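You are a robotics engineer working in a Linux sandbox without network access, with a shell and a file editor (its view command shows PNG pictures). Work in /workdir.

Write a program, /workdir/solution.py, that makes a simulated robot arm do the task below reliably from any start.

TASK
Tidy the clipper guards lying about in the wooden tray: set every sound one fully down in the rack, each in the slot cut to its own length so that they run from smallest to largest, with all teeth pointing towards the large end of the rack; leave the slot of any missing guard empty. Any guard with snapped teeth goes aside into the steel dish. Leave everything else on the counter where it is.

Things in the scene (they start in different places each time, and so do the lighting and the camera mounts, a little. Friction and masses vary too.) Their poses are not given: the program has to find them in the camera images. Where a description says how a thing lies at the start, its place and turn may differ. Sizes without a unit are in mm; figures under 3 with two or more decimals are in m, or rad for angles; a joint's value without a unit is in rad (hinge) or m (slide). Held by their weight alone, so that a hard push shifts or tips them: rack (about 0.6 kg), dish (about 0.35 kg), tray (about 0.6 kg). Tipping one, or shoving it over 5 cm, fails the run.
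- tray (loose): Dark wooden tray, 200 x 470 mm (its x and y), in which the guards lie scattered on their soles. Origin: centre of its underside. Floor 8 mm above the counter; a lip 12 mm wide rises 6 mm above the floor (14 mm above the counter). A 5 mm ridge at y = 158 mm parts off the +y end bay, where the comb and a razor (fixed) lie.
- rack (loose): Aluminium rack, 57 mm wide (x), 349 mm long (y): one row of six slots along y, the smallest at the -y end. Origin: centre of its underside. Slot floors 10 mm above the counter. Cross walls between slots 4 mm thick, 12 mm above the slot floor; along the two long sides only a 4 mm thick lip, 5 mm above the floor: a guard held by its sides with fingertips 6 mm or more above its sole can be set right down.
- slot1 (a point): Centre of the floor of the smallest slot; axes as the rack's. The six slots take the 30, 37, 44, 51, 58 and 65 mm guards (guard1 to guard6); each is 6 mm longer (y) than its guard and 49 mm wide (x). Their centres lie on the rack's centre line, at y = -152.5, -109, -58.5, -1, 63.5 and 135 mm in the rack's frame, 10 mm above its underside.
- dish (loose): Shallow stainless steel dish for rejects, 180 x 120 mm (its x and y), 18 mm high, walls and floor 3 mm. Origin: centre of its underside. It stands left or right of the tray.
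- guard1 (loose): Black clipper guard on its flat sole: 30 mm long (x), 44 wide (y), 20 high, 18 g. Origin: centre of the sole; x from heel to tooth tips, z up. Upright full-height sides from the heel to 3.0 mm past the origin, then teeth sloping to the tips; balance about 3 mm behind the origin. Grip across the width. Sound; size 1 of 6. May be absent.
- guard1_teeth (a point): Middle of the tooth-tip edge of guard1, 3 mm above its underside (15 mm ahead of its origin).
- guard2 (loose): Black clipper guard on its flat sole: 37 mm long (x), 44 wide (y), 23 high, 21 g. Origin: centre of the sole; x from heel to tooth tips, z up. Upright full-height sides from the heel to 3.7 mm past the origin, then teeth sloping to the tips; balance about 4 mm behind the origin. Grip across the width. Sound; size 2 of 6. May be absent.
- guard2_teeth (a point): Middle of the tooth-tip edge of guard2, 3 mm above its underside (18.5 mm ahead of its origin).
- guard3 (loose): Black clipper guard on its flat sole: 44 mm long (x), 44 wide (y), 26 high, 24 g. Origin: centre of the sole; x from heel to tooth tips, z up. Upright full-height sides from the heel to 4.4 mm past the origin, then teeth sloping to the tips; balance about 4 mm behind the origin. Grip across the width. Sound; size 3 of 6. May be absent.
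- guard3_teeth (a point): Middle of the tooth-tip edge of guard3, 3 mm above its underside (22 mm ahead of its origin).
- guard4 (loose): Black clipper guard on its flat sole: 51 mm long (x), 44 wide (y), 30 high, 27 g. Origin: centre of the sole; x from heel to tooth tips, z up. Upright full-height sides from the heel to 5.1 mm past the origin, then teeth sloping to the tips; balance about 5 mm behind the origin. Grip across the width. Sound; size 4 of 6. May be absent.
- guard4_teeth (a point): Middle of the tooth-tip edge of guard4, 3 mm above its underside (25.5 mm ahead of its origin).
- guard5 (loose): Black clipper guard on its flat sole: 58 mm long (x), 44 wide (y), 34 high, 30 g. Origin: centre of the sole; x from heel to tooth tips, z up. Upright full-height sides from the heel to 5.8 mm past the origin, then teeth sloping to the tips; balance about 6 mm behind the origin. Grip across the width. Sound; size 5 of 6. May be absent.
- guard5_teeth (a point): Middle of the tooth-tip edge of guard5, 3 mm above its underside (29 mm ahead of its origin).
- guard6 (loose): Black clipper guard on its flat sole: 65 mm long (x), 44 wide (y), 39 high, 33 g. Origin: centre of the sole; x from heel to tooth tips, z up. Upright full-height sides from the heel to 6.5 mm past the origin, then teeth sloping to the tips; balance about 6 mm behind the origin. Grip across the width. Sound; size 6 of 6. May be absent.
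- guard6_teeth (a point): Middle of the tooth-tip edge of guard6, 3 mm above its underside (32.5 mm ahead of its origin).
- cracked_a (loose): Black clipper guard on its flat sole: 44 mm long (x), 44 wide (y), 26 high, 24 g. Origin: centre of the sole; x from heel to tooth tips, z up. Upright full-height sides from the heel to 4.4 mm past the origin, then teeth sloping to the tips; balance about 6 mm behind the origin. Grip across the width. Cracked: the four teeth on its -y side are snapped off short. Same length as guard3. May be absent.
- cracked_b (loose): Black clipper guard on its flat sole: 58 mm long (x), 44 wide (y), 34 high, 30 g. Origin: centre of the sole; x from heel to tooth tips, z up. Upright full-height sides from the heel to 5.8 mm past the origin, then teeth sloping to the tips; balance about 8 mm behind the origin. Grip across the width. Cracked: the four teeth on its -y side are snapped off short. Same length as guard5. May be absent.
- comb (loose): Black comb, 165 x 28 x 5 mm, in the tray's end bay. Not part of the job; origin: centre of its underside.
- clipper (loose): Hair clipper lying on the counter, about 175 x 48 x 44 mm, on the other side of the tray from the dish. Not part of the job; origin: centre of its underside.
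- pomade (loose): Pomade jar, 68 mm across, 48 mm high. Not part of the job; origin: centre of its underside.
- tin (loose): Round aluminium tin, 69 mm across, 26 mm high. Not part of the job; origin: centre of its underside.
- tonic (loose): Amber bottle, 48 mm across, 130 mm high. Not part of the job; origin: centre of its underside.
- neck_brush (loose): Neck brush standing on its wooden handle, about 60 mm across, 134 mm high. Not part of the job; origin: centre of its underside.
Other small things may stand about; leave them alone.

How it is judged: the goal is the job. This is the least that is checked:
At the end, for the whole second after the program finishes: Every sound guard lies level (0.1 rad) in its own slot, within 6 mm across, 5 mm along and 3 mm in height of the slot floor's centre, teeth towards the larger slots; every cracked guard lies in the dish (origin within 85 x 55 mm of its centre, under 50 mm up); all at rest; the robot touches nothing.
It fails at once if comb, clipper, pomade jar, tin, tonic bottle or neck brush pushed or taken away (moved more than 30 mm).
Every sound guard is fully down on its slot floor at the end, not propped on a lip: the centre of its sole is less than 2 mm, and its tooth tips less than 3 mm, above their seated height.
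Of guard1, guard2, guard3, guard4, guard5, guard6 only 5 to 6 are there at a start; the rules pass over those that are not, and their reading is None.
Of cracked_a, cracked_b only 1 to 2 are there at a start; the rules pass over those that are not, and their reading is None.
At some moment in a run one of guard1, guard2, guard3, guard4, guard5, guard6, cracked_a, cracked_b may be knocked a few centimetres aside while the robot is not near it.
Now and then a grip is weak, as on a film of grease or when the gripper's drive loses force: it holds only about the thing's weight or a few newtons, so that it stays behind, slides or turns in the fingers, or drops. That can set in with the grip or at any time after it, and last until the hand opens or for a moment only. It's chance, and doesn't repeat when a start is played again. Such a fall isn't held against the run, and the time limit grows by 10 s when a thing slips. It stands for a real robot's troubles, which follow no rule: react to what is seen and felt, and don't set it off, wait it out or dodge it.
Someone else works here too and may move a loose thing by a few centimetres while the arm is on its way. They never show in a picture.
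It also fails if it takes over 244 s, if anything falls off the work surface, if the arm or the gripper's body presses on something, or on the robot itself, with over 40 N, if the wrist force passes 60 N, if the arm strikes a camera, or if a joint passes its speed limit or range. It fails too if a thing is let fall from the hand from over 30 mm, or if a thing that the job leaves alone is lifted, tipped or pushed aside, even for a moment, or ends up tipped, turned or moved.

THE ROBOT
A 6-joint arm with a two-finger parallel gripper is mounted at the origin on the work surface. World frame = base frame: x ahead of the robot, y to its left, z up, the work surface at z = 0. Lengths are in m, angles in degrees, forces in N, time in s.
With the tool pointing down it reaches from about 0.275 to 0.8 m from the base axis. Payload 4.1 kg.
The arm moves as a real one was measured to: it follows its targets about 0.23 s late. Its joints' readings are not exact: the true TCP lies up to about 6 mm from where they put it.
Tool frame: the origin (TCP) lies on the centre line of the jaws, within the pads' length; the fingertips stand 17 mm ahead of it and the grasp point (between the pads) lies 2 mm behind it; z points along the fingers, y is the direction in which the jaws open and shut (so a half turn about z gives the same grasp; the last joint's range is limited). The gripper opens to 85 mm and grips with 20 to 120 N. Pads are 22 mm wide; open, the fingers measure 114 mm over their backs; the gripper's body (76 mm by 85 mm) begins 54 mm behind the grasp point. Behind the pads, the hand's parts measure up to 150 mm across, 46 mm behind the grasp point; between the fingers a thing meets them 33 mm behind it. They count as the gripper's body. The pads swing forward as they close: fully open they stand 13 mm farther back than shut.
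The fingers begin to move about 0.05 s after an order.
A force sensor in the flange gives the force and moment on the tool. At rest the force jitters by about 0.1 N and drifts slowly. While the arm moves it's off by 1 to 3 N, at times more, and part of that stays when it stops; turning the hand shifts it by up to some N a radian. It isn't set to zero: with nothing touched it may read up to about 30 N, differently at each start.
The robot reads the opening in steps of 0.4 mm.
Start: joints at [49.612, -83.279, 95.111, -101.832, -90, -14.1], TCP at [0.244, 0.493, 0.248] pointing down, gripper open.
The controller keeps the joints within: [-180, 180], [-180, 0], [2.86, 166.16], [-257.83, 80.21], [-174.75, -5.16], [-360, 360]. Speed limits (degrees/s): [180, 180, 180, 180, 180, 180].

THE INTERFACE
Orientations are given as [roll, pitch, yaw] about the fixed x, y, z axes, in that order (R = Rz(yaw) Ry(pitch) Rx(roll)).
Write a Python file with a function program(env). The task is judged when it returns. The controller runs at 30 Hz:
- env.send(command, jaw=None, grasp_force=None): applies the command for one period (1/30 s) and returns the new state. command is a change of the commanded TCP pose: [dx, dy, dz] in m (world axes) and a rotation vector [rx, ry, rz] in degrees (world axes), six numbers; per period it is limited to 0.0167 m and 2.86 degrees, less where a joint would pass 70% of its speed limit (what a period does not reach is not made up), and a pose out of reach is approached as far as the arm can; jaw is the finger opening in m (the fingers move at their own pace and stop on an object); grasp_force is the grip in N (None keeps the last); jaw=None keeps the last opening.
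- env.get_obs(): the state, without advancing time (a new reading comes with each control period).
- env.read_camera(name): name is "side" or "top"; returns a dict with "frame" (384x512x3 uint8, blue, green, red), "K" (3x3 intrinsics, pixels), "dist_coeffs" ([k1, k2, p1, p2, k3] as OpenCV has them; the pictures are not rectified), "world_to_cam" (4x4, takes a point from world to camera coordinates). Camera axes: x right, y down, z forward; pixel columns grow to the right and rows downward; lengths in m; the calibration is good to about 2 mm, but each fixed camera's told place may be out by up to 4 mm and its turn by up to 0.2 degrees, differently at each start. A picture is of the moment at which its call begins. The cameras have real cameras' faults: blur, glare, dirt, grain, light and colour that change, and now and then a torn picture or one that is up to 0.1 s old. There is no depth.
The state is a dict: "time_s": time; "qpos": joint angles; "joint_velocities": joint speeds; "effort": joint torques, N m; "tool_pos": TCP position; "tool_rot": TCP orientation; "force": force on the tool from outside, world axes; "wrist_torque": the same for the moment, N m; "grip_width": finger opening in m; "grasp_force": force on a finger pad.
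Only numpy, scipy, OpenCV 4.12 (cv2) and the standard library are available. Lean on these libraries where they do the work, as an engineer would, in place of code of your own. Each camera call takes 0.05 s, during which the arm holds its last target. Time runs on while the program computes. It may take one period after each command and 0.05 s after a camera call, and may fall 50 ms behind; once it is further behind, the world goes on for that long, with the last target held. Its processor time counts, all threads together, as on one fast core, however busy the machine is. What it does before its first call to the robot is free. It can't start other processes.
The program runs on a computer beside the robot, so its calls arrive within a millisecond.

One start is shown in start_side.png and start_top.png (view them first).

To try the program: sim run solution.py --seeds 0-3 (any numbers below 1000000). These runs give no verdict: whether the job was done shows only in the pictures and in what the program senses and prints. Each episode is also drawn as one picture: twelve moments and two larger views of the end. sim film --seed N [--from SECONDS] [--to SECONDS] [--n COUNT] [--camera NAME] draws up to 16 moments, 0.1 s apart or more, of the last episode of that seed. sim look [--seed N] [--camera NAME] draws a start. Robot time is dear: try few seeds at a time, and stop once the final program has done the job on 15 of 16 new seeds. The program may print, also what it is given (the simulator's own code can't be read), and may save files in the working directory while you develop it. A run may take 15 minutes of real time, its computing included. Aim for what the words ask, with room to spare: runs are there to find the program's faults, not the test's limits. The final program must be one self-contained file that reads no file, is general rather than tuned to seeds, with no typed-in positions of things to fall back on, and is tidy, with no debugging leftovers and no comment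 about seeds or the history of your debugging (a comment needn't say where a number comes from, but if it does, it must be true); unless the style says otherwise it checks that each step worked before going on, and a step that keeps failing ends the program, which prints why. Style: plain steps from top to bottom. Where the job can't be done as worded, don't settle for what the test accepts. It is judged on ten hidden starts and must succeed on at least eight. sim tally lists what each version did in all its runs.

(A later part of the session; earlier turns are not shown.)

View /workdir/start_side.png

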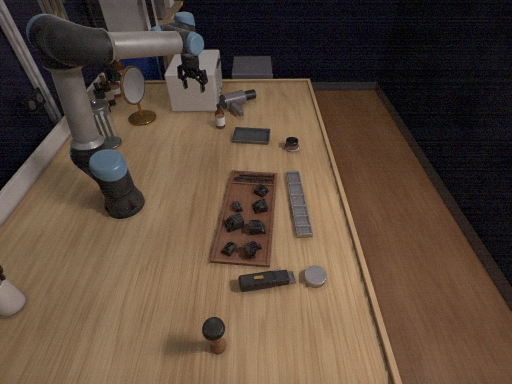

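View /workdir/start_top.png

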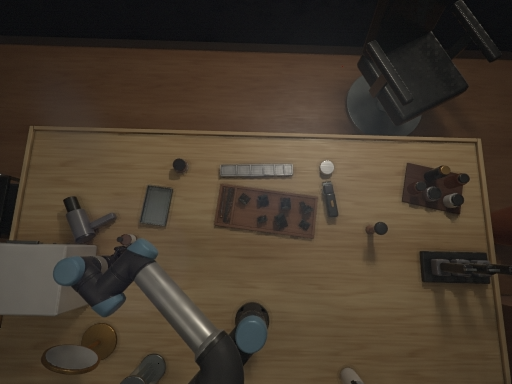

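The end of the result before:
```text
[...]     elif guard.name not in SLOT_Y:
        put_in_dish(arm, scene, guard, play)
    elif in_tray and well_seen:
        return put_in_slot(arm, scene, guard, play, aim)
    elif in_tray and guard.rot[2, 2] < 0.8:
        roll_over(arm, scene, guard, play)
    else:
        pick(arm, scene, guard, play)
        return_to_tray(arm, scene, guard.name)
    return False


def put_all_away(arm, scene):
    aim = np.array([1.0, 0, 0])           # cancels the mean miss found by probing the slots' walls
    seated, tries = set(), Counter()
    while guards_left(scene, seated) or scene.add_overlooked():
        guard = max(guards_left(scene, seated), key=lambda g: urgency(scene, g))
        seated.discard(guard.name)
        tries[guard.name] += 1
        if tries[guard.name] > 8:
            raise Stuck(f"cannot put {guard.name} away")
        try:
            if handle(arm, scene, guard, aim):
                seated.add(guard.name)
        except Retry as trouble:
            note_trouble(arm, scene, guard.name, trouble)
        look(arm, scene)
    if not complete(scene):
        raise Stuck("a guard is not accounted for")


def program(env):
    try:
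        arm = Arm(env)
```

```bash
cd /workdir && cat solution_dev.py | sed -n 1,620p
```

```bash
cd /workdir && cat solution_dev.py | sed -n 621,1300p
```

```text
"""Sort clipper guards from a tray into their rack, and the cracked ones into a dish.

The things are found by fitting their shapes to both cameras' pictures. The arm is tied to
the cameras by one touch and one trial move, and each guard's seat is checked by touch.
Lengths are in mm and angles in radians, except where the robot's interface is called.
"""
from collections import Counter

import cv2
import numpy as np
from scipy import ndimage
from scipy.optimize import linear_sum_assignment
from scipy.spatial.transform import Rotation

cv2.setNumThreads(1)


DBG=0;np.set_printoptions(legacy='1.25',suppress=True) #DEV
class Stuck(Exception):
    """A step keeps failing, so the program ends."""


class Retry(Exception):
    """A step failed; look again and have another go."""


class Slipped(Retry):
    """The held guard has left the fingers."""


# ---------------------------------------------------------------- the things

SIZES = {"guard1": (30, 20), "guard2": (37, 23), "guard3": (44, 26), "guard4": (51, 30),
         "guard5": (58, 34), "guard6": (65, 39), "cracked_a": (44, 26), "cracked_b": (58, 34)}
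SLOT_Y = {"guard1": -152.5, "guard2": -109, "guard3": -58.5,
          "guard4": -1, "guard5": 63.5, "guard6": 135}
WIDTH = 44
STUB = 0.38                   # share of the length that is left where the teeth are snapped
OUTLINES = {"tray": (200, 470, 14), "rack": (57, 349, 15), "dish": (180, 120, 18)}
FLOORS = {"tray": 8, "rack": 10, "dish": 3}
LIP, WALL = 5, 12             # heights above the slot floor


def turn(yaw):
    c, s = np.cos(yaw), np.sin(yaw)
    return np.array([[c, -s, 0], [s, c, 0], [0, 0, 1]])


def wrap(angle, period=2 * np.pi):
    return (angle + period / 2) % period - period / 2


def apart(a, b):
    """Level distance between two points."""
    return np.hypot(*(a[:2] - b[:2]))


class Thing:
    """A named shape at a pose."""

    def __init__(self, name, pos, rot):
        self.name, self.pos, self.rot = name, np.asarray(pos, float), rot

    @property
    def on_side(self):
        return abs(self.rot[2, 1]) > 0.7

    @property
    def yaw(self):
        """Heading, read from the level axis across which a guard is gripped."""
        x, y, _ = self.rot[:, 2 if self.on_side else 1]
        return np.arctan2(-x, y)

    def world(self, points):
        return np.asarray(points, float) @ self.rot.T + self.pos

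    def local(self, points):
        return (np.asarray(points, float) - self.pos) @ self.rot

    def corners(self):
        return self.world(np.vstack(PARTS[self.name]))

    def moved(self, step):
        """Shifted by step = [x, y, turn about z], or by that and [z, turn about x, about y]."""
        x, y, rz, z, rx, ry = np.r_[step, np.zeros(3)][:6]
        return Thing(self.name, self.pos + [x, y, z], cv2.Rodrigues(np.array([rx, ry, rz]))[0] @ self.rot)

    def gap(self, other):
        """How far the farthest corner is from where the other pose has it."""
        return np.linalg.norm(self.corners() - other.corners(), axis=1).max()

    def holds(self, point, margin=0):
        return bool(np.all(np.abs(self.local(point)[:2]) < np.array(OUTLINES[self.name][:2]) / 2 + margin))


def prism(profile, y0, y1):
    """Corners of an (x, z) profile drawn out from y0 to y1."""
    return np.array([(x, y, z) for y in (y0, y1) for x, z in profile], float)


def box(x0, x1, y0, y1, z0, z1):
    return prism([(x0, z0), (x1, z0), (x1, z1), (x0, z1)], y0, y1)


def outline_box(name, margin=0):
    x, y, z = OUTLINES[name]
    return box(-x / 2 - margin, x / 2 + margin, -y / 2 - margin, y / 2 + margin, 0, z)


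def column(centre, radius, z0, z1):
    angles = np.linspace(0, 2 * np.pi, 12, endpoint=False)
    ring = centre[:2] + radius * np.c_[np.cos(angles), np.sin(angles)]
    return np.vstack([np.c_[ring, np.full(12, z)] for z in (z0, z1)])


def footprint(points):
    return cv2.convexHull(points[:, :2].astype(np.float32))


def distances(points, solids):
    """Level distance from each point to the nearest solid; negative inside one."""
    hulls = [footprint(solid) for solid in solids]
    return np.array([min([99] + [-cv2.pointPolygonTest(hull, (x, y), True) for hull in hulls]) for x, y, _ in points])


def guard_parts(name):
    """A guard as the cameras see it, which is a little smaller than it is."""
    length, height = SIZES[name]
    heel, tip, side, top = 0.4 - length / 2, length / 2 - 1.5, WIDTH / 2 - 0.6, height - 0.7
    profile = [(heel, 0), (tip, 0), (tip, 5), (0.1 * length, top), (heel, top)]
    if name in SLOT_Y:
        return [prism(profile, -side, side)]
    return [prism(profile, 0, side), box(heel, heel + STUB * length, -side, 0, 0, top)]


def rack_parts():
    """Base, the brighter middles of the slot floors, lips and cross walls."""
    floor = FLOORS["rack"]
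    walls = [y - SIZES[name][0] / 2 - 5 for name, y in SLOT_Y.items()] + [172.5]
    return ([box(-28.5, 28.5, -174.5, 174.5, 0, floor)]
            + [box(-20.5, 20.5, a + 6, b - 6, floor - 0.1, floor) for a, b in zip(walls, walls[1:])]
            + [box(x - 2, x + 2, -174.5, 174.5, floor, floor + LIP) for x in (26.5, -26.5)]
            + [box(-28.5, 28.5, y - 2, y + 2, floor, floor + WALL) for y in walls])


PARTS = {name: guard_parts(name) for name in SIZES}
PARTS.update(tray=[outline_box("tray")], dish=[outline_box("dish")], rack=rack_parts())

# A drawing is split into layers; each is of one colour.
SHADOW, TOP, END, SIDE, SLOPE, INNER_END, INNER_SIDE, RIM, LAYERS = range(1, 10)


def layer_of(name, index, normal, point):
    if normal[2] > 0.99 and name == "rack" and index:
        return RIM if point[2] > FLOORS["rack"] else SLOPE
    if normal[2] > 0.1:
        return TOP if normal[2] > 0.99 else SLOPE
    if name == "rack" and normal @ point < normal ** 2 @ [28, 174, 0]:
        return INNER_END if abs(normal[0]) > 0.5 else INNER_SIDE
    return END if abs(normal[0]) > 0.5 else SIDE


def faces_of(name):
    """Per part: its faces' corner indices, outward normals, first corners and layers."""
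    parts = []
    for index, corners in enumerate(PARTS[name]):
        n = len(corners) // 2
        rings = [list(range(n)), list(range(n, 2 * n))]
        rings += [[i, (i + 1) % n, (i + 1) % n + n, i + n] for i in range(n)]
        a, b, c = corners[[ring[:3] for ring in rings]].transpose(1, 0, 2)
        normals = np.cross(b - a, c - a)
        normals *= np.sign((normals * (a - corners.mean(axis=0))).sum(axis=1, keepdims=True))
        normals /= np.linalg.norm(normals, axis=1, keepdims=True)
        parts.append((rings, normals, a, [layer_of(name, index, *face) for face in zip(normals, a)]))
    return parts


FACES = {name: faces_of(name) for name in PARTS}


def bulk(name):
    """Middle of a guard's mass as it shows in a picture, in the guard's frame."""
    length, height = SIZES[name]
    return np.array([-0.06 * length, 0, 0.45 * height] if name in SLOT_Y else [-0.14 * length, 4, 0.45 * height])


def resting(name, spot, rot, floor):
    """A guard turned by rot that lies on the floor with its bulk over the spot."""
    lowest = (np.vstack(PARTS[name]) @ rot[2]).min()
    return Thing(name, np.r_[spot[:2] - (rot @ bulk(name))[:2], floor - lowest], rot)


def tipped_turns(name):
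    """The turns that lay a guard on its heel, top, slope or either side."""
    length, height = SIZES[name]
    slope = np.degrees(np.arctan2(height - 5, 0.4 * length))
    turns = [(0, -90), (0, 180), (0, 180 - slope), (90, 0), (-90, 0)]
    return Rotation.from_euler("xy", turns, degrees=True).as_matrix()


# ---------------------------------------------------------------- pictures

class View:
    """One camera's picture as brightness and redness, with its projection."""

    def __init__(self, env, name, count):
        shots = [env.read_camera(name) for _ in range(count)]
        frames = np.array([shot["frame"] for shot in shots], np.float32)
        gain = frames[:, ::4, ::4].mean(axis=(1, 2), keepdims=True)
        frames *= np.median(gain, axis=0) / gain
        # Leaving out each pixel's extremes gets rid of a torn or flashed frame.
        image = (frames.sum(axis=0) - frames.min(axis=0) - frames.max(axis=0)) / (count - 2)
        blue, green, red = cv2.split(image)
        self.channels = np.dstack([0.114 * blue + 0.587 * green + 0.299 * red, red - blue])
        self.K, self.dist = shots[0]["K"], shots[0]["dist_coeffs"]
        self.rot = shots[0]["world_to_cam"][:3, :3]
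        self.shift = shots[0]["world_to_cam"][:3, 3] * 1000
        self.centre = -self.rot.T @ self.shift
        self.fix = np.zeros((3, 3))       # affine correction of the told calibration

    def project(self, points):
        """As cv2.projectPoints, which is too slow here because it also works out derivatives."""
        c = (points + points[..., :2] @ self.fix[:2] + self.fix[2]) @ self.rot.T + self.shift
        xy = c[..., :2] / c[..., 2:]
        k1, k2, p1, p2, k3 = self.dist
        r2, skew = (xy * xy).sum(axis=-1, keepdims=True), np.array([p2, p1])
        xy = xy * (1 + r2 * (k1 + r2 * (k2 + r2 * k3)) + 2 * xy @ skew[:, None]) + r2 * skew
        return xy @ self.K[:2, :2].T + self.K[:2, 2]

    def sample(self, image, points):
        return cv2.remap(image, self.project(points).astype(np.float32), None,
                         cv2.INTER_LINEAR, borderMode=cv2.BORDER_REPLICATE)


def ground_grid(xs, ys, z):
    return np.dstack(np.meshgrid(xs, ys, [z], indexing="ij")).astype(float)


def find_outline(views, name, near=None):
    """Coarse pose of the tray (dark), or of the rack or dish (grey), on the pale counter."""
    size_x, size_y, height = OUTLINES[name]
    cell = 8
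    if near is None:
        grid = ground_grid(np.arange(280, 860, cell), np.arange(-640, 640, cell), height)
        yaws = np.radians(np.arange(-28, 29, 4))
    else:
        reach = np.abs(near.rot[:2, :2]) @ [size_x / 2, size_y / 2] + 110
        grid = ground_grid(*(np.arange(c - r, c + r, cell) for c, r in zip(near.pos, reach)), height)
        yaws = near.yaw + np.radians(np.arange(-12, 13, 4))
    maps = []
    for view in views:
        bright, redness = cv2.split(cv2.GaussianBlur(view.channels, (0, 0), 0.8))
        maps.append(view.sample(np.log(bright + 10) if name == "tray" else redness / (bright + 30), grid))
    best, found = 0.35, None
    for yaw in yaws:
        rot = turn(yaw)[:2, :2]
        i, j = (np.abs(rot) @ [size_x / 2 + 16, size_y / 2 + 16] / cell).astype(int)
        outside = (np.abs(np.dstack(np.mgrid[-i:i + 1, -j:j + 1]) * cell @ rot) - [size_x / 2, size_y / 2]).max(axis=2)
        template = np.clip(outside / cell, -1, 1).astype(np.float32)
        band = ((outside < 16) & (outside > -24)).astype(np.float32)
        score = np.mean([cv2.matchTemplate(m, template, cv2.TM_CCOEFF_NORMED, mask=band) for m in maps], axis=0)
        _, top, _, (col, row) = cv2.minMaxLoc(np.nan_to_num(score, posinf=0))
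        if top > best:
            best, found = top, Thing(name, grid[row + i, col + j] * [1, 1, 0], turn(yaw))
    if found is None:
        raise Stuck(f"cannot see the {name}")
    return found


FINE = 6                      # drawing resolution, per pixel
BLURS = (0.55, 1.15)          # of brightness and of redness, in pixels


def cast_shadow(points, light):
    return points + np.outer(points[:, 2] - points[:, 2].min(), [*light, -1])


class Patch:
    """The pixels of one view round a thing, to be explained by a drawing of that thing.

    Each face, the shadow and the background get their colour by linear regression,
    so nothing is assumed about exposure, haze or the colour of the light.
    """

    def __init__(self, view, region, light, hidden, behind, before, shading):
        self.view, self.light = view, light
        uv = view.project(region)
        limit = np.array(view.channels.shape[1::-1])
        self.origin = np.clip(np.floor(uv.min(axis=0)), 0, limit - 8).astype(int)
        end = np.clip(np.ceil(uv.max(axis=0)) + 1, self.origin + 8, limit).astype(int)
        w, h = self.size = tuple(end - self.origin)
        self.bins = np.arange(w * h).reshape(h, w).repeat(FINE, 0).repeat(FINE, 1) * LAYERS
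        blocked = cv2.dilate(self.cover(hidden), np.ones((3, 3), np.uint8))
        self.used = np.flatnonzero((self.cover([region]) > 0.5) & (blocked < 0.4))
        self.data = view.channels[self.origin[1]:end[1], self.origin[0]:end[0]].reshape(-1, 2)[self.used]
        v, u = np.mgrid[-1:1:h * 1j, -1:1:w * 1j]
        self.smooth = np.dstack([np.ones((h, w)), u, v, u * u, u * v, v * v]).reshape(-1, 6)[self.used]
        self.shade, self.clear = self.canvas([]), 1 - self.canvas([])
        back = np.dstack([np.zeros((h, w), np.float32)] + [self.draw(thing)[..., SHADOW:] for thing in behind])
        back = back[..., back.any(axis=(0, 1)) | (np.arange(back.shape[2]) == 0)]
        self.back = [self.soften(np.ascontiguousarray(back), blur) for blur in BLURS]
        self.shade = self.canvas([cast_shadow(solid, light) for solid in shading])
        self.clear = 1 - self.canvas(before)

    def pixels(self, points):
        return np.round(((self.view.project(points) - self.origin + 0.5) * FINE - 0.5) * 16).astype(np.int32)

    def canvas(self, solids):
        image = np.zeros((self.size[1] * FINE, self.size[0] * FINE), np.uint8)
        for points in solids:
            cv2.fillConvexPoly(image, cv2.convexHull(self.pixels(points)), 1, shift=4)
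        return image

    def cover(self, solids):
        return cv2.resize(self.canvas(solids).astype(np.float32), self.size, interpolation=cv2.INTER_AREA)

    def soften(self, layers, blur):
        return cv2.GaussianBlur(layers, (0, 0), blur).reshape(-1, layers.shape[2])[self.used]

    def draw(self, thing):
        """Share of each pixel that each layer of the thing covers."""
        image = self.shade.copy()
        parts = [thing.world(part) for part in PARTS[thing.name]]
        eye = thing.local(self.view.centre)
        for part in parts:
            cv2.fillConvexPoly(image, cv2.convexHull(self.pixels(cast_shadow(part, self.light))), SHADOW, shift=4)
        far_to_near = list(zip(parts, FACES[thing.name]))
        if thing.name != "rack" and eye[1] > 0:
            far_to_near.reverse()
        for part, (rings, normals, anchors, layers) in far_to_near:
            corners = self.pixels(part)
            for i in np.flatnonzero(((eye - anchors) * normals).sum(axis=1) > 0):
                cv2.fillConvexPoly(image, corners[rings[i]], layers[i], shift=4)
        w, h = self.size
        counts = np.bincount((self.bins + image * self.clear).ravel(), minlength=w * h * LAYERS)
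        return counts.reshape(h, w, LAYERS).astype(np.float32) / FINE ** 2

    def residuals(self, thing, loose=False):
        """What the drawing leaves unexplained. With loose, its outline may shift by about a pixel."""
        drawing = self.draw(thing)
        outline = drawing[..., TOP:].sum(axis=2)
        halo = 4 * (cv2.GaussianBlur(outline, (0, 0), 1.0) - outline)
        drawing = np.dstack([drawing, halo, *(np.gradient(outline) if loose else ())])
        residuals = []
        for data, back, blur in zip(self.data.T, self.back, BLURS):
            layers = self.soften(drawing, blur)
            body = layers[:, TOP:LAYERS].sum(axis=1, keepdims=True)
            groups = [(body, 1e-3), (self.smooth[:, :1], 1e-3), (self.smooth[:, 1:], 0.3),
                      (back * (1 - body), 0.3), (layers[:, SHADOW:TOP], 1), (layers[:, LAYERS:], 1),
                      (layers[:, TOP:LAYERS], 2 if thing.name in SIZES else 0.3), (body * self.smooth[:, 1:3], 1)]
            basis = np.hstack([columns for columns, _ in groups])
            ridge = np.diag([weight for columns, weight in groups for _ in range(columns.shape[1])])
            residuals.append(data - basis @ np.linalg.solve(basis.T @ basis + ridge, basis.T @ data))
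        return np.array(residuals)


def spread(residuals):
    return np.abs(residuals).sum(axis=1, keepdims=True) / max(residuals.shape[1], 1) + 0.1


def misfit(thing, patches, loose=False):
    """Log of the unexplained spread, averaged over views and channels."""
    return np.mean([np.log(spread(patch.residuals(thing, loose))) for patch in patches])


def evidence(thing, patches):
    """How much better the pictures are explained with the thing than without it."""
    return misfit(thing.moved([300, 0, 0]), patches) - misfit(thing, patches)


def fit(thing, patches, rounds=6, freedom=3):
    """Gauss-Newton fit of the pose, with outliers such as glints weighted down."""
    radius = np.abs(PARTS[thing.name][0]).max()
    probes = np.diag([1, 1, 1 / radius, 1, 1 / radius, 1 / radius])[:freedom, :freedom]
    for _ in range(rounds):
        here = [patch.residuals(thing) for patch in patches]
        weights = np.hstack([1 / np.hypot(2 * spread(r), r) for r in here]).ravel()
        here = np.hstack(here).ravel() * weights
        slopes = np.array([np.hstack([patch.residuals(thing.moved(probe)) for patch in patches]).ravel()
                           for probe in probes]) * weights - here
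        step = np.linalg.solve(slopes @ slopes.T + 0.02 * np.eye(freedom), -slopes @ here)
        thing = thing.moved(np.clip(1.4 * step, -5, 5) @ probes)
        if np.abs(step).max() < 0.15:
            break
    return thing


def best_fits(guesses, patches, keep):
    """Fit the most promising guesses; returns (misfit, thing) pairs, the best first."""
    guesses = sorted(guesses, key=lambda guess: misfit(guess, patches, loose=True))[:keep]
    fits = [fit(guess, patches, rounds=4) for guess in guesses]
    return sorted(((misfit(thing, patches), thing) for thing in fits), key=lambda pair: pair[0])


def headings(count, first=0):
    return [turn(first + 2 * np.pi * i / count) for i in range(count)]


# ---------------------------------------------------------------- the scene

SEEN = 0.45                   # least evidence for a guard in plain view
GLIMPSED = 0.15               # and for one that is partly hidden


class Scene:
    """Where everything is, in the top camera's coordinates."""

    def __init__(self, env):
        self.env = env
        self.views = [View(env, name, 6) for name in ("top", "side")]
        self.light = np.zeros(2)          # a shadow's offset per unit of height
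        self.guards = {}
        self.unsure = set()               # guards whose pose is no more than a hint
        self.clarity = {}                 # each guard's evidence at the start
        self.holders = {name: find_outline(self.views, name) for name in OUTLINES}
        top, side = self.patches(self.tray)
        self.holders["tray"] = fit(self.tray, [top])
        self.views[1].fix[2] = fit(self.tray, [side]).pos - self.tray.pos

        self.add_guards()
        self.find_light()
        self.align_cameras()
        self.add_guards()
        self.identify_guards()
        self.find_light()
        self.align_cameras()
        for name, guard in self.guards.items():
            patches = self.patches(guard)
            self.guards[name] = fit(guard, patches)
            self.clarity[name] = evidence(self.guards[name], patches)

        for holder in list(self.holders.values()):
            self.measure_holder(holder)
        patches = self.patches(self.rack)
        swapped = fit(self.rack.moved([0, 0, np.pi]), patches)
        if misfit(swapped, patches) < misfit(self.rack, patches) - 0.04:
            self.holders["rack"] = swapped
        self.first_views, self.first_holders = self.views, dict(self.holders)

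    @property
    def tray(self):
        return self.holders["tray"]

    @property
    def rack(self):
        return self.holders["rack"]

    @property
    def dish(self):
        return self.holders["dish"]

    def end_bay(self):
        return self.tray.world(box(-90, 90, 166, 225, 8, 14))

    def floor_at(self, point):
        return max([FLOORS[name] for name, holder in self.holders.items() if holder.holds(point)], default=0)

    def patches(self, thing, hidden=(), views=None, radius=52):
        others = [guard.corners() for guard in self.guards.values() if guard is not thing]
        hidden, behind, walls = [*hidden, *others], [], []
        if thing.name in SIZES:
            floor = self.floor_at(thing.pos)
            region = column(thing.world(bulk(thing.name)), radius, floor, floor + 34)
            hidden.append(self.end_bay())
            behind = [holder for holder in self.holders.values() if holder.holds(thing.pos, margin=radius + 8)]
            if self.rack.holds(thing.pos):
                walls = [self.rack.world(wall) for wall in PARTS["rack"][-7:]]
        else:
            region = thing.world(outline_box(thing.name, 23))
            hidden.append(thing.world(box(-70, 70, -205, 215, 8, 20)) if thing.name == "tray" else self.tray.corners())
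        patches = []
        for view in views or self.views:
            before = [wall for wall in walls if apart(wall.mean(axis=0), view.centre) < apart(thing.pos, view.centre) - 12]
            patches.append(Patch(view, region, self.light, hidden, behind, before, others))
        return patches

    def dark_spots(self, grid, known):
        """Points of a 3 mm grid that look darker and greyer than their surroundings, best first."""
        score = 0
        for view in self.views:
            soft = cv2.GaussianBlur(view.channels, (0, 0), 1.0).sum(axis=2)
            depth = cv2.morphologyEx(soft, cv2.MORPH_BLACKHAT, cv2.getStructuringElement(cv2.MORPH_ELLIPSE, (23, 23)))
            depth /= np.percentile(view.sample(soft, self.tray.world(ground_grid([-60, 0, 60], np.arange(-200, 150, 20), 8))), 75)
            for solid in [self.end_bay()] + [guard.corners() for guard in known]:
                cv2.fillConvexPoly(depth, cv2.convexHull(np.round(view.project(solid)).astype(np.int32)), 0)
            score = score + np.sqrt(np.clip(view.sample(depth, grid), 0, 0.6)) / 2
        score = ndimage.gaussian_filter(score ** 2, 3.5, mode="constant")
        peaks = (score == ndimage.maximum_filter(score, 19)) & (score > 0.22)
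        spots = grid[peaks][np.argsort(-score[peaks])]
        if DBG: print(np.sort(score[peaks])[::-1].round(2)) #DEV
        return [spot for spot in spots if all(apart(spot, g.world(bulk(g.name))) > 32 for g in known)]

    def tray_spots(self):
        grid = self.tray.world(ground_grid(np.arange(-90, 91, 3), np.arange(-225, 160, 3), 22))
        return self.dark_spots(grid, self.guards.values())

    def add_guards(self):
        """Fit a guard, as yet of no sure kind, to each unexplained dark spot in the tray."""
        spots = dict(enumerate(self.tray_spots()[:10], start=len(self.guards)))
        self.guards.update({key: resting("guard2", spot, turn(0), FLOORS["tray"]) for key, spot in spots.items()})
        for key, spot in spots.items():
            patches = self.patches(self.guards[key])
            guesses = [resting(name, spot, rot, FLOORS["tray"]) for rot in headings(12)
                       for name in ("guard1", "guard3", "guard5", "cracked_a", "cracked_b")]
            self.guards[key] = best_fits(guesses, patches, 3)[0][1]
        if DBG: print([(g.name,g.pos.round(),round(np.degrees(g.yaw)),evidence(g,self.patches(g)).round(2)) for g in self.guards.values()]) #DEV
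        self.guards = dict(enumerate(g for g in self.guards.values() if evidence(g, self.patches(g)) > GLIMPSED))
        if not self.guards:
            raise Stuck("cannot see any guard in the tray")

    def identify_guards(self):
        """Try every kind on every guard, then share the kinds out so that none is used twice."""
        names, table = list(SIZES), []
        gains = np.zeros((len(self.guards), len(names)))
        for i, guard in enumerate(self.guards.values()):
            patches = self.patches(guard)
            spot = guard.world(bulk(guard.name))
            guesses = [resting(name, spot, rot, FLOORS["tray"]) for name in names for rot in headings(12, guard.yaw)]
            table.append({thing.name: thing for _, thing in reversed(best_fits(guesses, patches, 9))})
            for name, thing in table[i].items():
                gains[i, names.index(name)] = evidence(thing, patches)
        if DBG: print(gains.round(2)) #DEV
        pairs = zip(*linear_sum_assignment(np.maximum(gains, SEEN), maximize=True))
        self.guards = {names[j]: table[i][names[j]] for i, j in pairs if gains[i, j] > SEEN}

    def measure_holder(self, rough):
        """Fit from several starts, as the rack's cross walls give false fits a few mm apart."""
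        patches = self.patches(rough)
        holder = fit(rough, patches, rounds=8)
        starts = [holder.moved([0, y, 0]) for y in (-6, 0, 6)]
        self.holders[rough.name] = fit(best_fits(starts, patches, 3)[0][1], patches)

    def find_light(self):
        """Find the direction and length of the guards' shadows."""
        patches = {key: self.patches(guard) for key, guard in self.guards.items()}

        def cost(light):
            for patch in sum(patches.values(), []):
                patch.light, patch.shade = light, patch.canvas([])
            return sum(misfit(guard, patches[key]) for key, guard in self.guards.items())

        for radius in (0.25, 0.12) if self.light.any() else (0.6, 0.25):
            self.light = min([self.light] + [self.light + radius * rot[:2, 0] for rot in headings(8)], key=cost)

    def align_cameras(self):
        """Correct the side camera so that it sees the guards where the top camera does."""
        seen = np.array([[fit(g, [patch], rounds=3).pos for patch in self.patches(g)] for g in self.guards.values()])
        middle, gaps = seen[:, 0, :2].mean(axis=0), seen[:, 1] - seen[:, 0]
        basis = np.c_[seen[:, 0, :2] - middle, np.ones(len(seen))]
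        weighted = basis.T
        for _ in range(4):
            fix = np.linalg.solve(weighted @ basis + np.diag([200, 150, 0]) ** 2, weighted @ gaps)
            weighted = basis.T / (1 + ((gaps - basis @ fix) ** 2).sum(axis=1) / 4)
        fix[2] -= middle @ fix[:2]
        self.views[1].fix += fix

    def fresh_view(self, index, count):
        view = View(self.env, ("top", "side")[index], count)
        view.fix = self.views[index].fix
        return view

    def on_metal(self, guard):
        """In the rack or the dish a guard's pose cannot be measured well; its darkness can."""
        return self.rack.holds(guard.pos) or self.dish.holds(guard.pos)

    def brightness(self, guard):
        """Of a guard's place in the rack or the dish, as a share of what it was when empty."""
        holder = "rack" if self.rack.holds(guard.pos) else "dish"
        length, height = SIZES[guard.name]
        along = length * np.linspace(-0.35, 0.3 if guard.name in SLOT_Y else -0.15, 4)
        points = guard.world(ground_grid(along, np.linspace(-15, 15, 4), 0.4 * height))
        first_points = self.first_holders[holder].world(self.holders[holder].local(points))
        counter = ground_grid(np.arange(400, 760, 15), np.arange(-450, 450, 15), 0)
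        shares = []
        for view, first in zip(self.views, self.first_views):
            exposure = np.median(view.sample(view.channels, counter)[..., 0] / first.sample(first.channels, counter)[..., 0])
            share = view.sample(view.channels, points)[..., 0] / first.sample(first.channels, first_points)[..., 0]
            shares.append(np.percentile(share, 75) / exposure)
        return np.mean(shares)

    def update(self):
        """Take new pictures and follow whatever has moved."""
        for _ in range(3):
            self.views = [self.fresh_view(index, 4) for index in (0, 1)]
            for name in OUTLINES:
                self.follow_holder(name)
            strays = [name for name in self.guards if name in self.unsure or not self.follow_guard(name)]
            print() #DEV
            self.search_guards(strays)
            lost = [name for name in strays if self.belief(self.guards[name]) < 0.4]
            if not lost:
                self.unsure.clear()
                return
        raise Stuck(f"cannot find {' and '.join(lost)} again")

    def follow_holder(self, name):
        old = self.holders[name]
        patches = self.patches(old)
        now = find_outline(self.views, name, near=old)
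        now = fit(now if now.gap(old) > 12 else old, patches)
        print("  %s:%.1f/%.2f" % (name, now.gap(old), misfit(old, patches) - misfit(now, patches)), end="") #DEV
        if now.gap(old) > 5 and misfit(now, patches) < misfit(old, patches) - 0.12:
            print(f"the {name} has moved")
            for key, guard in self.guards.items():
                if old.holds(guard.pos):
                    self.guards[key] = Thing(key, now.world(old.local(guard.pos)), now.rot @ old.rot.T @ guard.rot)
            self.measure_holder(now)

    def follow_guard(self, name):
        """Whether a guard is plainly still about where it was."""
        guard = self.guards[name]
        if self.on_metal(guard):
            print("  %s:%.2f" % (name[-1], self.brightness(guard)), end="") #DEV
            return self.brightness(guard) < 0.8
        patches = self.patches(guard)
        now = fit(guard, patches, rounds=5)
        gain = evidence(now, patches)
        print("  %s:%.1f/%.2f" % (name[-1], now.gap(guard), gain), end="") #DEV
        if gain > (0.7 if now.gap(guard) < 3 else 0.9) * self.clarity[name]:
            self.guards[name] = now
```

```text
        return self.guards[name] is now

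    def belief(self, guard):
        """About 1 for a pose that is as clearly right as the guard's first one was."""
        if not self.on_metal(guard):
            return evidence(guard, self.patches(guard)) / self.clarity[guard.name]
        return np.interp(self.brightness(guard), [0.7, 0.9, 1], [0.5, 0.4, 0]) + evidence(guard, self.patches(guard)) / 2

    def search_guards(self, names):
        """Find guards again. Touching guards can be taken for each other, so two orders are tried."""
        olds = sorted((self.guards[name] for name in names), key=lambda guard: SIZES[guard.name], reverse=True)
        outcomes = []
        for order in (olds, olds[::-1])[:len(olds)]:
            for old in order:
                del self.guards[old.name]
            for thorough in (False, True):
                for old in order:
                    self.relocate(old, thorough)
            beliefs = [self.belief(self.guards[name]) for name in names]
            print("  search", [(n, round(b, 2), g.pos.round().tolist(), round(np.degrees(g.yaw)), g.rot[2].round(1).tolist()) for n, b in zip(names, beliefs) for g in [self.guards[n]]]) #DEV
            outcomes.append((sum(beliefs), dict(self.guards)))
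            if min(beliefs) > 0.7:
                break
        if outcomes:
            self.guards = max(outcomes, key=lambda outcome: outcome[0])[1]

    def relocate(self, old, thorough):
        """Look for a guard as if it had slid from its old pose; if thorough, also at any dark spot near it."""
        name = old.name
        found = [self.refined(self.guards.pop(name))] if name in self.guards else []
        if not found or self.belief(found[0]) < 0.8:
            steps = [np.zeros(2)] + [radius * rot[:2, 0] for radius in (14, 28, 42, 56) for rot in headings(radius // 3 + 3)]
            spot = old.world(bulk(name))
            slid = [resting(name, spot[:2] + step, turn(spin) @ old.rot, self.floor_at(spot + [*step, 0]))
                    for step in steps for spin in (-0.35, 0, 0.35)]
            wide = self.patches(old, radius=95)
            found += [self.refined(thing) for _, thing in best_fits(slid, wide, 3)]
            if self.on_metal(old):
                found.append(old)
        if thorough and (name in self.unsure or max(map(self.belief, found)) < 0.8):
            steps = np.arange(-105, 106, 3)
            spots = self.dark_spots(ground_grid(old.pos[0] + steps, old.pos[1] + steps, 20), self.guards.values())
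            found += [self.fit_at(name, spot)[1] for spot in spots[:3]]
        self.guards[name] = max(found, key=lambda guard: self.belief(guard) + 0.08 * (guard is old) + 0.04 * self.lies_flat(guard))

    def refined(self, guard):
        return fit(guard, self.patches(guard))

    def fit_at(self, name, spot):
        """(evidence, pose) of a guard at a spot: on its sole, unless tipped or leaning fits clearly better."""
        floor = self.floor_at(spot)
        guesses = [resting(name, spot, rot, floor) for rot in headings(16)]
        patches = self.patches(guesses[0])
        best = fit(best_fits(guesses, patches, 3)[0][1], patches)
        if name in self.clarity and evidence(best, patches) > GLIMPSED / 2:
            guesses = [resting(name, spot, rot @ tip, floor) for rot in headings(12) for tip in tipped_turns(name)]
            tipped = fit(best_fits(guesses, patches, 6)[0][1], patches)
            leaning = [fit(thing, patches, rounds=8, freedom=6) for thing in (best, tipped)]
            options = zip((0, 0.04, 0.14, 0.18), (best, tipped, *leaning))
            best = min(options, key=lambda option: option[0] + misfit(option[1], patches))[1]
        return evidence(best, patches), best

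    def add_overlooked(self):
        """Look in the tray for a guard that was missed at first. Returns whether there is one."""
        found = [self.fit_at(name, spot) for spot in self.tray_spots()[:2] for name in SIZES if name not in self.guards]
        gain, guard = max(found, key=lambda pair: pair[0], default=(0, None))
        if gain > SEEN:
            self.guards[guard.name], self.clarity[guard.name] = guard, gain
        return gain > SEEN

    def still_there(self, thing, hand):
        """A last look from the side, with the hand above the thing: does no other place fit better?"""
        patches = self.patches(thing, [hand], [self.fresh_view(1, 3)])
        elsewhere = [thing.moved(radius * rot[:, 0]) for radius in (12, 24, 36) for rot in headings(10)]
        rival_misfit, rival = best_fits(elsewhere, patches, 1)[0]
        print("  still", thing.name, round(evidence(thing, patches), 2), round(rival.gap(thing)), round(rival_misfit - misfit(thing, patches), 2)) #DEV
        if rival.gap(thing) > 7 and rival_misfit < misfit(thing, patches) - 0.15:
            return False
        return thing.name not in SIZES or self.on_metal(thing) or evidence(thing, patches) > GLIMPSED

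    def lies_flat(self, guard):
        """On its sole, on the floor."""
        return guard.rot[2, 2] > 0.999 and abs(guard.pos[2] - self.floor_at(guard.pos)) < 1

    def room_in_tray(self, points):
        """Distance from points to the tray's lips and ridge."""
        x, y, _ = self.tray.local(points).T
        return np.min([88 - np.abs(x), y + 223, 155 - y], axis=0)

    def room_among_guards(self, points, without):
        """Distance from points to the nearest other guard."""
        return distances(points, [guard.world(part) for name, guard in self.guards.items() if name != without
                                  for part in PARTS[name]])

    def free_spot(self, name):
        """A place in the tray that is well away from its lips and from the other guards."""
        spots = self.tray.world(ground_grid(np.arange(-48, 49, 4), np.arange(-180, 116, 4), FLOORS["tray"]).reshape(-1, 3))
        room = np.minimum(self.room_in_tray(spots) + 6, self.room_among_guards(spots, name))
        return spots[np.argmax(np.minimum(room, 70) - 0.01 * np.linalg.norm(spots - self.tray.pos, axis=1))]


# ---------------------------------------------------------------- the arm

RATE = 30
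GRIP_FORCE = 50
TOUCH_FORCE = 4
SENSOR_HEIGHT = 245           # of the force sensor above the fingertips


def tool_turn(yaw, tilt):
    return Rotation.from_euler("xyz", [np.pi, tilt, yaw])


class Arm:
    """Moves the fingertips in the scene's coordinates. The tool points down unless tilted."""

    def __init__(self, env):
        self.env, self.state = env, env.get_obs()
        self.offset = np.array([0, 0, 21.0])      # the robot's TCP minus the fingertips in the scene
        self.target = self.state["tool_pos"] * 1000
        self.yaw, self.tilt = np.radians(self.state["tool_rot"][2]), 0
        self.held_width = 0                       # of what is in the hand
        self.carry_height = 0                     # at which that clears everything

    @property
    def pos(self):
        return self.state["tool_pos"] * 1000 - self.offset

    @property
    def width(self):
        return self.state["grip_width"] * 1000

    @property
    def wrench(self):
        return np.r_[self.state["force"], self.state["wrist_torque"]]

    def step(self, shift=(0, 0, 0), spin=0, lean=0, **jaws):
        before = tool_turn(self.yaw, self.tilt)
        self.target, self.yaw, self.tilt = self.target + shift, self.yaw + spin, self.tilt + lean
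        rotation = (tool_turn(self.yaw, self.tilt) * before.inv()).as_rotvec(degrees=True)
        self.state = self.env.send(np.r_[np.divide(shift, 1000), rotation], **jaws)
        if self.width < self.held_width - 8:
            self.held_width = 0
            raise Slipped("slipped out of the fingers")

    def wait(self, seconds):
        for _ in range(round(seconds * RATE)):
            self.step()

    def move(self, pos, yaw=None, tilt=None, within=0.5, speed=330):
        """Straight, smooth move that returns once the arm is within the given distance."""
        shift = pos + self.offset - self.target
        spin = 0 if yaw is None else yaw - self.yaw
        lean = 0 if tilt is None else tilt - self.tilt
        length, angle = np.linalg.norm(shift), np.degrees(np.hypot(spin, 1.5 * lean))
        seconds = max(np.pi / 2 * length / speed, np.pi / 2 * angle / 82, np.sqrt(length / 380))
        for share in np.diff(1 - np.cos(np.linspace(0, np.pi, int(seconds * RATE) + 3))) / 2:
            self.step(share * shift, share * spin, share * lean)
        for _ in range(2 * RATE):
            actual = Rotation.from_euler("xyz", self.state["tool_rot"], degrees=True)
            twist = (actual * tool_turn(self.yaw, self.tilt).inv()).magnitude()
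            if max(np.linalg.norm(self.pos - pos), 50 * twist) < within:
                return
            self.step()
        raise Stuck(f"the arm does not get to {np.round(pos)}")

    def to_height(self, z, within=8):
        self.move(np.r_[(self.target - self.offset)[:2], z], within=within)

    def jaws(self, opening, wait=True):
        self.held_width = 0
        self.step(jaw=opening / 1000, grasp_force=GRIP_FORCE)
        for _ in range(RATE if wait else 0):
            if abs(self.width - opening) < 1.5:
                break
            self.step()

    def squeeze(self):
        """Close the jaws until they stop."""
        self.jaws(0, wait=False)
        widths = []
        while len(widths) < 6 or widths[-4] - widths[-1] > 0.5:
            self.step()
            widths.append(self.width)

    def tare(self):
        """The wrench with nothing touched."""
        readings = []
        for _ in range(4):
            self.step()
            readings.append(self.wrench)
        return np.mean(readings, axis=0)

    def lower(self, z, slow_below=-np.inf):
        """Go down to z, or until something is felt. Returns None, or the height and the wrench felt."""
        rest = self.tare()
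        for _ in range(10 * RATE):
            if self.wrench[2] - rest[2] > TOUCH_FORCE:
                height, felt = self.pos[2], [self.wrench - rest]
                self.step([0, 0, height + self.offset[2] + 1 - self.target[2]])
                for _ in range(5):
                    felt.append(self.wrench - rest)
                    self.step()
                return height, np.mean([wrench for wrench in felt if wrench[2] > TOUCH_FORCE], axis=0)
            if self.pos[2] < z + 0.4:
                break
            aim = self.target[2] - self.offset[2]
            self.step([0, 0, -np.clip(aim - z, 0, (28 if aim > slow_below else 13) / RATE)])
        return None

    def solid(self):
        """The space that the hand and what it holds take up."""
        return column(self.pos, 48, self.pos[2] - 8, self.pos[2] + 250)


# ---------------------------------------------------------------- handling one guard

LOOKOUT = np.array([285, 0, 130])     # where the arm hides nothing from either camera
HOVER = 90                    # fingertip height at which the side camera sees what is below
CLEARANCE = 13                # between a carried guard and the others
REACH = 42                    # how far a guard may stand up between the fingers
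GRIP_HEIGHT = 7.5             # above the sole; half open, the fingertips are 2 mm higher still
FEELING = 10                  # jaw opening for touching things
NARROW, SNUG, WIDE = 7, 13, 26        # how much wider than a guard the jaws may open


def grip_point(guard):
    """Where the fingertips go: on the upright part of both sides."""
    length, tall = SIZES[guard.name]
    along = -0.14 * length if guard.name in SLOT_Y else (STUB / 2 - 0.5) * length + 1
    x, y, _ = guard.world([along, 0, tall / 2])
    heights = guard.corners()[:, 2]
    return np.array([x, y, max(heights.min() + GRIP_HEIGHT, heights.max() - REACH)])


def grip_span(guard):
    return SIZES[guard.name][1] if guard.on_side else WIDTH


def finger_room(scene, guard, play):
    """Distance from the open fingers to the nearest other guard."""
    inner = (grip_span(guard) + play) / 2
    fingers = np.array([[x, side * y, 0] for x in (-11, -4, 4, 11) for y in (inner, inner + 14) for side in (-1, 1)])
    return scene.room_among_guards(grip_point(guard) + fingers @ turn(guard.yaw).T, guard.name).min()


def finger_height(scene, guard, play):
    """How far down the fingers may go, so as not to catch the tray, the rack or the dish with the guard."""
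    point, reach = grip_point(guard), (grip_span(guard) + play) / 2 + 15
    sweep = footprint(point + box(-13, 13, -reach, reach, 0, 0) @ turn(guard.yaw).T)
    solids = [holder.world(part) for holder in scene.holders.values() for part in PARTS[holder.name]]
    return max([point[2]] + [solid[:, 2].max() + 0.5 for solid in solids
                             if cv2.intersectConvexConvex(sweep, footprint(solid))[0] > 0])


def bite(scene, guard, play):
    """How much of the guard's height the fingers get hold of."""
    return guard.corners()[:, 2].max() - finger_height(scene, guard, play)


def laid_at(guard, spot, yaw):
    """The guard, the same way up as now, on the floor at a spot."""
    return resting(guard.name, spot, turn(yaw - guard.yaw) @ guard.rot, spot[2])


def look(arm, scene):
    """Move the arm out of the way and update the scene."""
    arm.to_height(max(HOVER, arm.pos[2]), within=25)
    arm.move(LOOKOUT, None if arm.held_width else 0, 0, within=25, speed=450)
    scene.update()


def hover(arm, scene, guard):
    """Go above a guard and make sure that it is still there."""
    arm.move(np.r_[grip_point(guard)[:2], HOVER], wrap(guard.yaw, np.pi), within=6, speed=450)
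    if not scene.still_there(guard, arm.solid()):
        raise Retry("no longer where it was")
    nearby = [other for other in scene.guards.values() if apart(other.pos, guard.pos) < 85]
    arm.to_height(max(other.corners()[:, 2].max() for other in nearby) + 4, within=2)


def pick(arm, scene, guard, play):
    """Grip a guard and lift it. Returns whether the fingers got right down."""
    opening = grip_span(guard) + play
    arm.jaws(opening, wait=False)
    hover(arm, scene, guard)
    height = finger_height(scene, guard, play)
    touch = arm.lower(height)
    if touch and touch[0] > guard.corners()[:, 2].max() - 9:
        raise Retry("a finger met something on the way down")
    if touch:
        arm.to_height(touch[0] + 1.5, within=1)
    for _ in range(3):
        arm.squeeze()
        print("  grip", round(arm.width, 1), round(arm.state["grasp_force"], 1), touch and round(touch[0], 1)) #DEV
        if abs(arm.width - grip_span(guard) + 1) > 3:
            break
        if arm.state["grasp_force"] > GRIP_FORCE / 2:
            tops = [other.corners()[:, 2].max() for other in scene.guards.values() if other is not guard]
            arm.carry_height = max(tops + [45]) + CLEARANCE + arm.pos[2] - guard.corners()[:, 2].min()
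            arm.held_width = arm.width
            arm.to_height(arm.carry_height)
            return not touch and height < grip_point(guard)[2] + 0.5
        print(f"{guard.name}: weak grip, gripping again")
        arm.jaws(opening)
    arm.jaws(opening)
    raise Retry("no good grip")


def carry(arm, scene, goal):
    """Bring the held guard above its goal pose."""
    spin = wrap(goal.yaw - scene.guards[goal.name].yaw)
    if abs(spin) > 3 and abs(arm.yaw + spin) > np.pi:
        spin -= np.sign(spin) * 2 * np.pi
    arm.move(np.r_[grip_point(goal)[:2], arm.carry_height], arm.yaw + spin, within=3, speed=260)
    scene.guards[goal.name] = goal


def carry_to_holder(arm, scene, name, holder, place):
    """Carry the held guard to place(), and once more if the holder has been moved meanwhile."""
    carry(arm, scene, place())
    if not scene.still_there(scene.holders[holder], arm.solid()):
        held = scene.guards.pop(name)
        try:
            look(arm, scene)
        finally:
            scene.guards[name] = held
        carry(arm, scene, place())


def set_down(arm, goal):
    """Lower the held guard onto an open floor and let go. Returns whether it landed as expected."""
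    height = grip_point(goal)[2]
    arm.to_height(height + 35, within=2)
    touch = arm.lower(height - 4, slow_below=height + 4)
    print("  down", touch and round(touch[0] - height, 2)) #DEV
    arm.jaws(arm.held_width + 11)
    return bool(touch) and abs(touch[0] - height - 1) < 2.5


def return_to_tray(arm, scene, name):
    """Put the held guard down in the tray, from where it can be gripped afresh."""
    guard = scene.guards[name]
    goal = laid_at(guard, scene.free_spot(name), guard.yaw + wrap(scene.tray.yaw - guard.yaw, np.pi))
    carry(arm, scene, goal)
    set_down(arm, goal)
    scene.unsure.add(name)


def roll_over(arm, scene, guard, play):
    """Set a tipped guard down on an edge, so that it falls on to its heel, or from there on to its sole."""
    print(f"{guard.name}: tipped, rolling it over")
    pick(arm, scene, guard, play)
    goal = laid_at(guard, scene.free_spot(guard.name), guard.yaw + wrap(scene.tray.yaw + np.pi / 2 - guard.yaw, np.pi))
    carry(arm, scene, goal)
    next_up = goal.rot[:, 2 if goal.rot[2, 0] > 0.7 else 0]
    tilt = -np.radians(58) * np.sign(next_up @ turn(arm.yaw)[:, 0])
    arm.move(arm.pos + [0, 0, 10], tilt=tilt, within=2)
    arm.lower(FLOORS["tray"] - 4)
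    scene.unsure.add(guard.name)
    arm.jaws(arm.held_width + 16)


def make_room(arm, scene, guard):
    """Slide a hemmed-in guard to where it can be gripped, with the fingertips on its top."""
    def merit(moved):
        corners = moved.corners()
        to_rims = (scene.room_in_tray(corners) if scene.tray.holds(guard.pos)
                   else distances(corners, [holder.corners() for holder in scene.holders.values()]))
        free = min(to_rims.min(), scene.room_among_guards(corners, guard.name).min(), 2)
        grip = min(finger_room(scene, moved, SNUG), 10) + min(bite(scene, moved, SNUG), 12)
        return grip + 3 * free - 0.05 * apart(moved.pos, guard.pos)

    print(f"{guard.name}: hemmed in, sliding it clear")
    goal = max((guard.moved(reach * rot[:, 0]) for reach in (15, 28, 40) for rot in headings(16)), key=merit)
    arm.jaws(FEELING, wait=False)
    hover(arm, scene, guard)
    rest = arm.tare()
    if not arm.lower(guard.corners()[:, 2].max() - 6, slow_below=np.inf):
        raise Retry("cannot feel its top")
    steps = int(apart(goal.pos, guard.pos))
    for shift in [np.zeros(3)] * 20 + [(goal.pos - guard.pos) / steps] * steps + [np.zeros(3)] * 8:
        press = arm.wrench[2] - rest[2]
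        arm.step(shift + [0, 0, np.clip(0.008 * (press - 9), -0.1, 0.3)])
    scene.guards[guard.name] = goal


def put_in_dish(arm, scene, guard, play):
    """Each cracked guard has its own half of the dish."""
    def place():
        spot = scene.dish.world([-40 if guard.name == "cracked_a" else 40, 0, FLOORS["dish"]])
        return laid_at(guard, spot, guard.yaw + wrap(scene.dish.yaw - guard.yaw, np.pi))

    pick(arm, scene, guard, play)
    carry_to_holder(arm, scene, guard.name, "dish", place)
    set_down(arm, place())
    print(f"{guard.name}: set down in the dish")


def slot_pose(scene, name):
    return Thing(name, scene.rack.world([0, SLOT_Y[name], FLOORS["rack"]]), turn(scene.rack.yaw + np.pi / 2))


def lower_into_slot(arm, goal, aim):
    """Lower the held guard, sidestepping a wall or lip that it lands on.

    aim is the offset from the slot's centre to start with, in the guard's frame.
    Returns the offset with which the guard went down, or None.
    """
    point = grip_point(goal)
    nudge, sidesteps = np.zeros(3), {}
    arm.move(point + goal.rot @ aim + [0, 0, 35], within=1.5)
    for _ in range(6):
        touch = arm.lower(point[2] - 1.5, slow_below=point[2] + WALL + 3)
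        print("  slot", touch and round(touch[0] - point[2], 2), (aim + nudge).round(1)) #DEV
        if not touch or touch[0] < point[2] + LIP - 0.3:
            return aim + nudge
        height, (fx, fy, fz, mx, my, _) = touch
        axis = 0 if height > point[2] + WALL - 2 else 1
        contact = (np.array([-my, mx, 0]) * 1000 - SENSOR_HEIGHT * np.array([fx, fy, 0])) / fz @ goal.rot
        print(f"{goal.name}: landed on a {'lip' if axis else 'wall'}, stepping aside")
        print("  contact", contact.round(), axis) #DEV
        away = -1 if contact[axis] > 0 else 1
        nudge[axis] = next(sidesteps.setdefault(axis, iter(away * np.array([2.8, -2.8, 5.6, -5.6]))), 0)
        arm.to_height(height + 2, within=1)
        arm.move(np.r_[(point + goal.rot @ (aim + nudge))[:2], height + 2])
    return None


def feels_seated(arm, goal):
    """Touch the top of a guard that has just been let go: is it at the height that it should be?"""
    top = goal.pos[2] + SIZES[goal.name][1]
    arm.to_height(top + 13, within=3)
    arm.jaws(FEELING)
    if arm.width > FEELING + 3:
        arm.jaws(WIDTH + SNUG)
        return False
    touch = arm.lower(top - 4, slow_below=top + 3)
    print("  feel", touch and round(touch[0] - top, 2)) #DEV
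    return bool(touch) and abs(touch[0] - top) < 1.6


def put_in_slot(arm, scene, guard, play, aim):
    """Set a guard in its slot and feel its top. Returns whether it is seated, and improves the aim."""
    name, offset = guard.name, None
    if pick(arm, scene, guard, play):
        carry_to_holder(arm, scene, name, "rack", lambda: slot_pose(scene, name))
        goal = slot_pose(scene, name)
        offset = lower_into_slot(arm, goal, aim)
    if offset is None:
        print(f"{name}: does not go into its slot as held, so it goes back to the tray")
        arm.to_height(arm.carry_height)
        return_to_tray(arm, scene, name)
        return False
    probe(arm, goal, grip_point(goal) + goal.rot @ offset) #DEV
    arm.jaws(WIDTH + 10)
    if not feels_seated(arm, goal):
        print(f"{name}: not right down in its slot")
        return False
    print(f"{name}: seated")
    aim += 0.6 * (offset - aim)
    return True


def probe(*a): pass #DEV


def note_trouble(arm, scene, name, trouble):
    """Have the guard searched for afresh; if it slipped on the way, from below the hand."""
    print(f"{name}: {trouble}")
    scene.unsure.add(name)
    guard = scene.guards[name]
    if isinstance(trouble, Slipped) and apart(arm.pos, grip_point(guard)) > 5:
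        spot = np.r_[arm.pos[:2], scene.floor_at(arm.pos)]
        scene.guards[name] = laid_at(guard, spot, guard.yaw + wrap(arm.yaw - guard.yaw, np.pi))


# ---------------------------------------------------------------- the steps of the job

def complete(scene):
    """There are always five or more sound guards and a cracked one."""
    return 5 <= len(scene.guards.keys() & SLOT_Y.keys()) < len(scene.guards)


def survey(env):
    """Find the tray, the rack, the dish and the guards."""
    scene = Scene(env)
    if not complete(scene):
        scene = Scene(env)
    print("found", ", ".join(sorted(scene.guards)))
    return scene


def calibrate_height(arm, scene):
    """Find the true fingertip height on the floor of the largest slot."""
    for _ in range(3):
        point = slot_pose(scene, "guard6").pos
        arm.jaws(FEELING, wait=False)
        arm.move(np.r_[point[:2], HOVER + 40], wrap(scene.rack.yaw, np.pi), within=10, speed=450)
        if scene.still_there(scene.rack, arm.solid()):
            arm.move(point + [0, 0, WALL + 10], within=2)
            touch = arm.lower(point[2] - 10, slow_below=point[2] + 12)
            print("  floor", touch and round(touch[0] - point[2], 2)) #DEV
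            arm.to_height(HOVER)
            if touch and abs(touch[0] - point[2]) < 8 and scene.still_there(scene.rack, arm.solid()):
                arm.offset[2] += touch[0] - point[2]
                return
        look(arm, scene)
    raise Stuck("cannot feel the floor of the rack")


def calibrate_position(arm, scene):
    """Turn a guard half round in the tray; where it lands shows the arm's error in the pictures."""
    tries, errors = Counter(), []
    for _ in range(6):
        guards = [g for g in scene.guards.values() if scene.lies_flat(g) and scene.tray.holds(g.pos)]
        guard = max(guards, key=lambda g: min(finger_room(scene, g, WIDE), 14) - 8 * (g.name not in SLOT_Y)
                    - 0.05 * abs(SIZES[g.name][0] - 40) - 3 * tries[g.name])
        tries[guard.name] += 1
        goal = laid_at(guard, scene.free_spot(guard.name), guard.yaw + np.pi)
        try:
            pick(arm, scene, guard, WIDE)
            carry(arm, scene, goal)
            landed = set_down(arm, goal)
        except Retry as trouble:
            note_trouble(arm, scene, guard.name, trouble)
            landed = False
        look(arm, scene)
        after = scene.guards[guard.name]
        # An error along the guard counts twice, once at each end of the turn; across it, once.
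        error = goal.rot @ (goal.local(after.pos) * [0.5, 1, 0])
        print("  calib", guard.name, landed, error.round(1), round(np.degrees(wrap(after.yaw - goal.yaw)), 1)) #DEV
        if np.linalg.norm(error) < 15 and abs(wrap(after.yaw - goal.yaw)) < 0.1:
            # A guard that was not felt to land may have slid, so a second result has to bear it out.
            if landed or any(apart(error, earlier) < 2 for earlier in errors):
                arm.offset -= error
                return
            errors.append(error)
    raise Stuck("cannot match the arm to the pictures")


def guards_left(scene, seated):
    """The guards that are not yet put away, or no longer."""
    def put_away(guard):
        if guard.name in SLOT_Y:
            return guard.name in seated and guard.gap(slot_pose(scene, guard.name)) < 4
        return scene.dish.holds(guard.pos, margin=-15)

    return [guard for guard in scene.guards.values() if not put_away(guard)]


def urgency(scene, guard):
    """Strays come first and tipped guards last; between them, big guards with room for the fingers."""
    stray = not scene.tray.holds(guard.pos, margin=-12)
    tipped = guard.name in SLOT_Y and guard.rot[2, 2] < 0.8
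    return stray, not tipped, min(finger_room(scene, guard, SNUG), 12), SIZES[guard.name]


def handle(arm, scene, guard, aim):
    """Take a guard one move towards its place. Returns whether that seated it in its slot."""
    in_tray = scene.tray.holds(guard.pos, margin=-12)
    well_seen = scene.lies_flat(guard) and not scene.on_metal(guard)
    plays = [play for play in ([] if well_seen else [WIDE]) + [SNUG, NARROW]
             if finger_room(scene, guard, play) > 1.5 and bite(scene, guard, play) > 5]
    play = plays[0] if plays else NARROW
    if well_seen and not plays:
        make_room(arm, scene, guard)
    elif guard.name not in SLOT_Y:
        put_in_dish(arm, scene, guard, play)
    elif in_tray and well_seen:
        return put_in_slot(arm, scene, guard, play, aim)
    elif in_tray and guard.rot[2, 2] < 0.8:
        roll_over(arm, scene, guard, play)
    else:
        pick(arm, scene, guard, play)
        return_to_tray(arm, scene, guard.name)
    return False


def put_all_away(arm, scene):
    aim = np.array([1.0, 0, 0])           # cancels the mean miss found by probing the slots' walls
    seated, tries = set(), Counter()
    while guards_left(scene, seated) or scene.add_overlooked():
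        guard = max(guards_left(scene, seated), key=lambda g: urgency(scene, g))
        print("-", guard.name, round(arm.state["time_s"], 1), round(finger_room(scene, guard, SNUG)), guard.pos.round(), guard.rot[2].round(1)) #DEV
        seated.discard(guard.name)
        tries[guard.name] += 1
        if tries[guard.name] > 8:
            raise Stuck(f"cannot put {guard.name} away")
        try:
            if handle(arm, scene, guard, aim):
                seated.add(guard.name)
        except Retry as trouble:
            note_trouble(arm, scene, guard.name, trouble)
        look(arm, scene)
    if not complete(scene):
        raise Stuck("a guard is not accounted for")


def program(env):
    try:
        arm = Arm(env)
        scene = survey(env)
        calibrate_height(arm, scene)
        calibrate_position(arm, scene)
        put_all_away(arm, scene)
        print("all guards are put away")
    except Stuck as reason:
        print("stopped:", reason)
```

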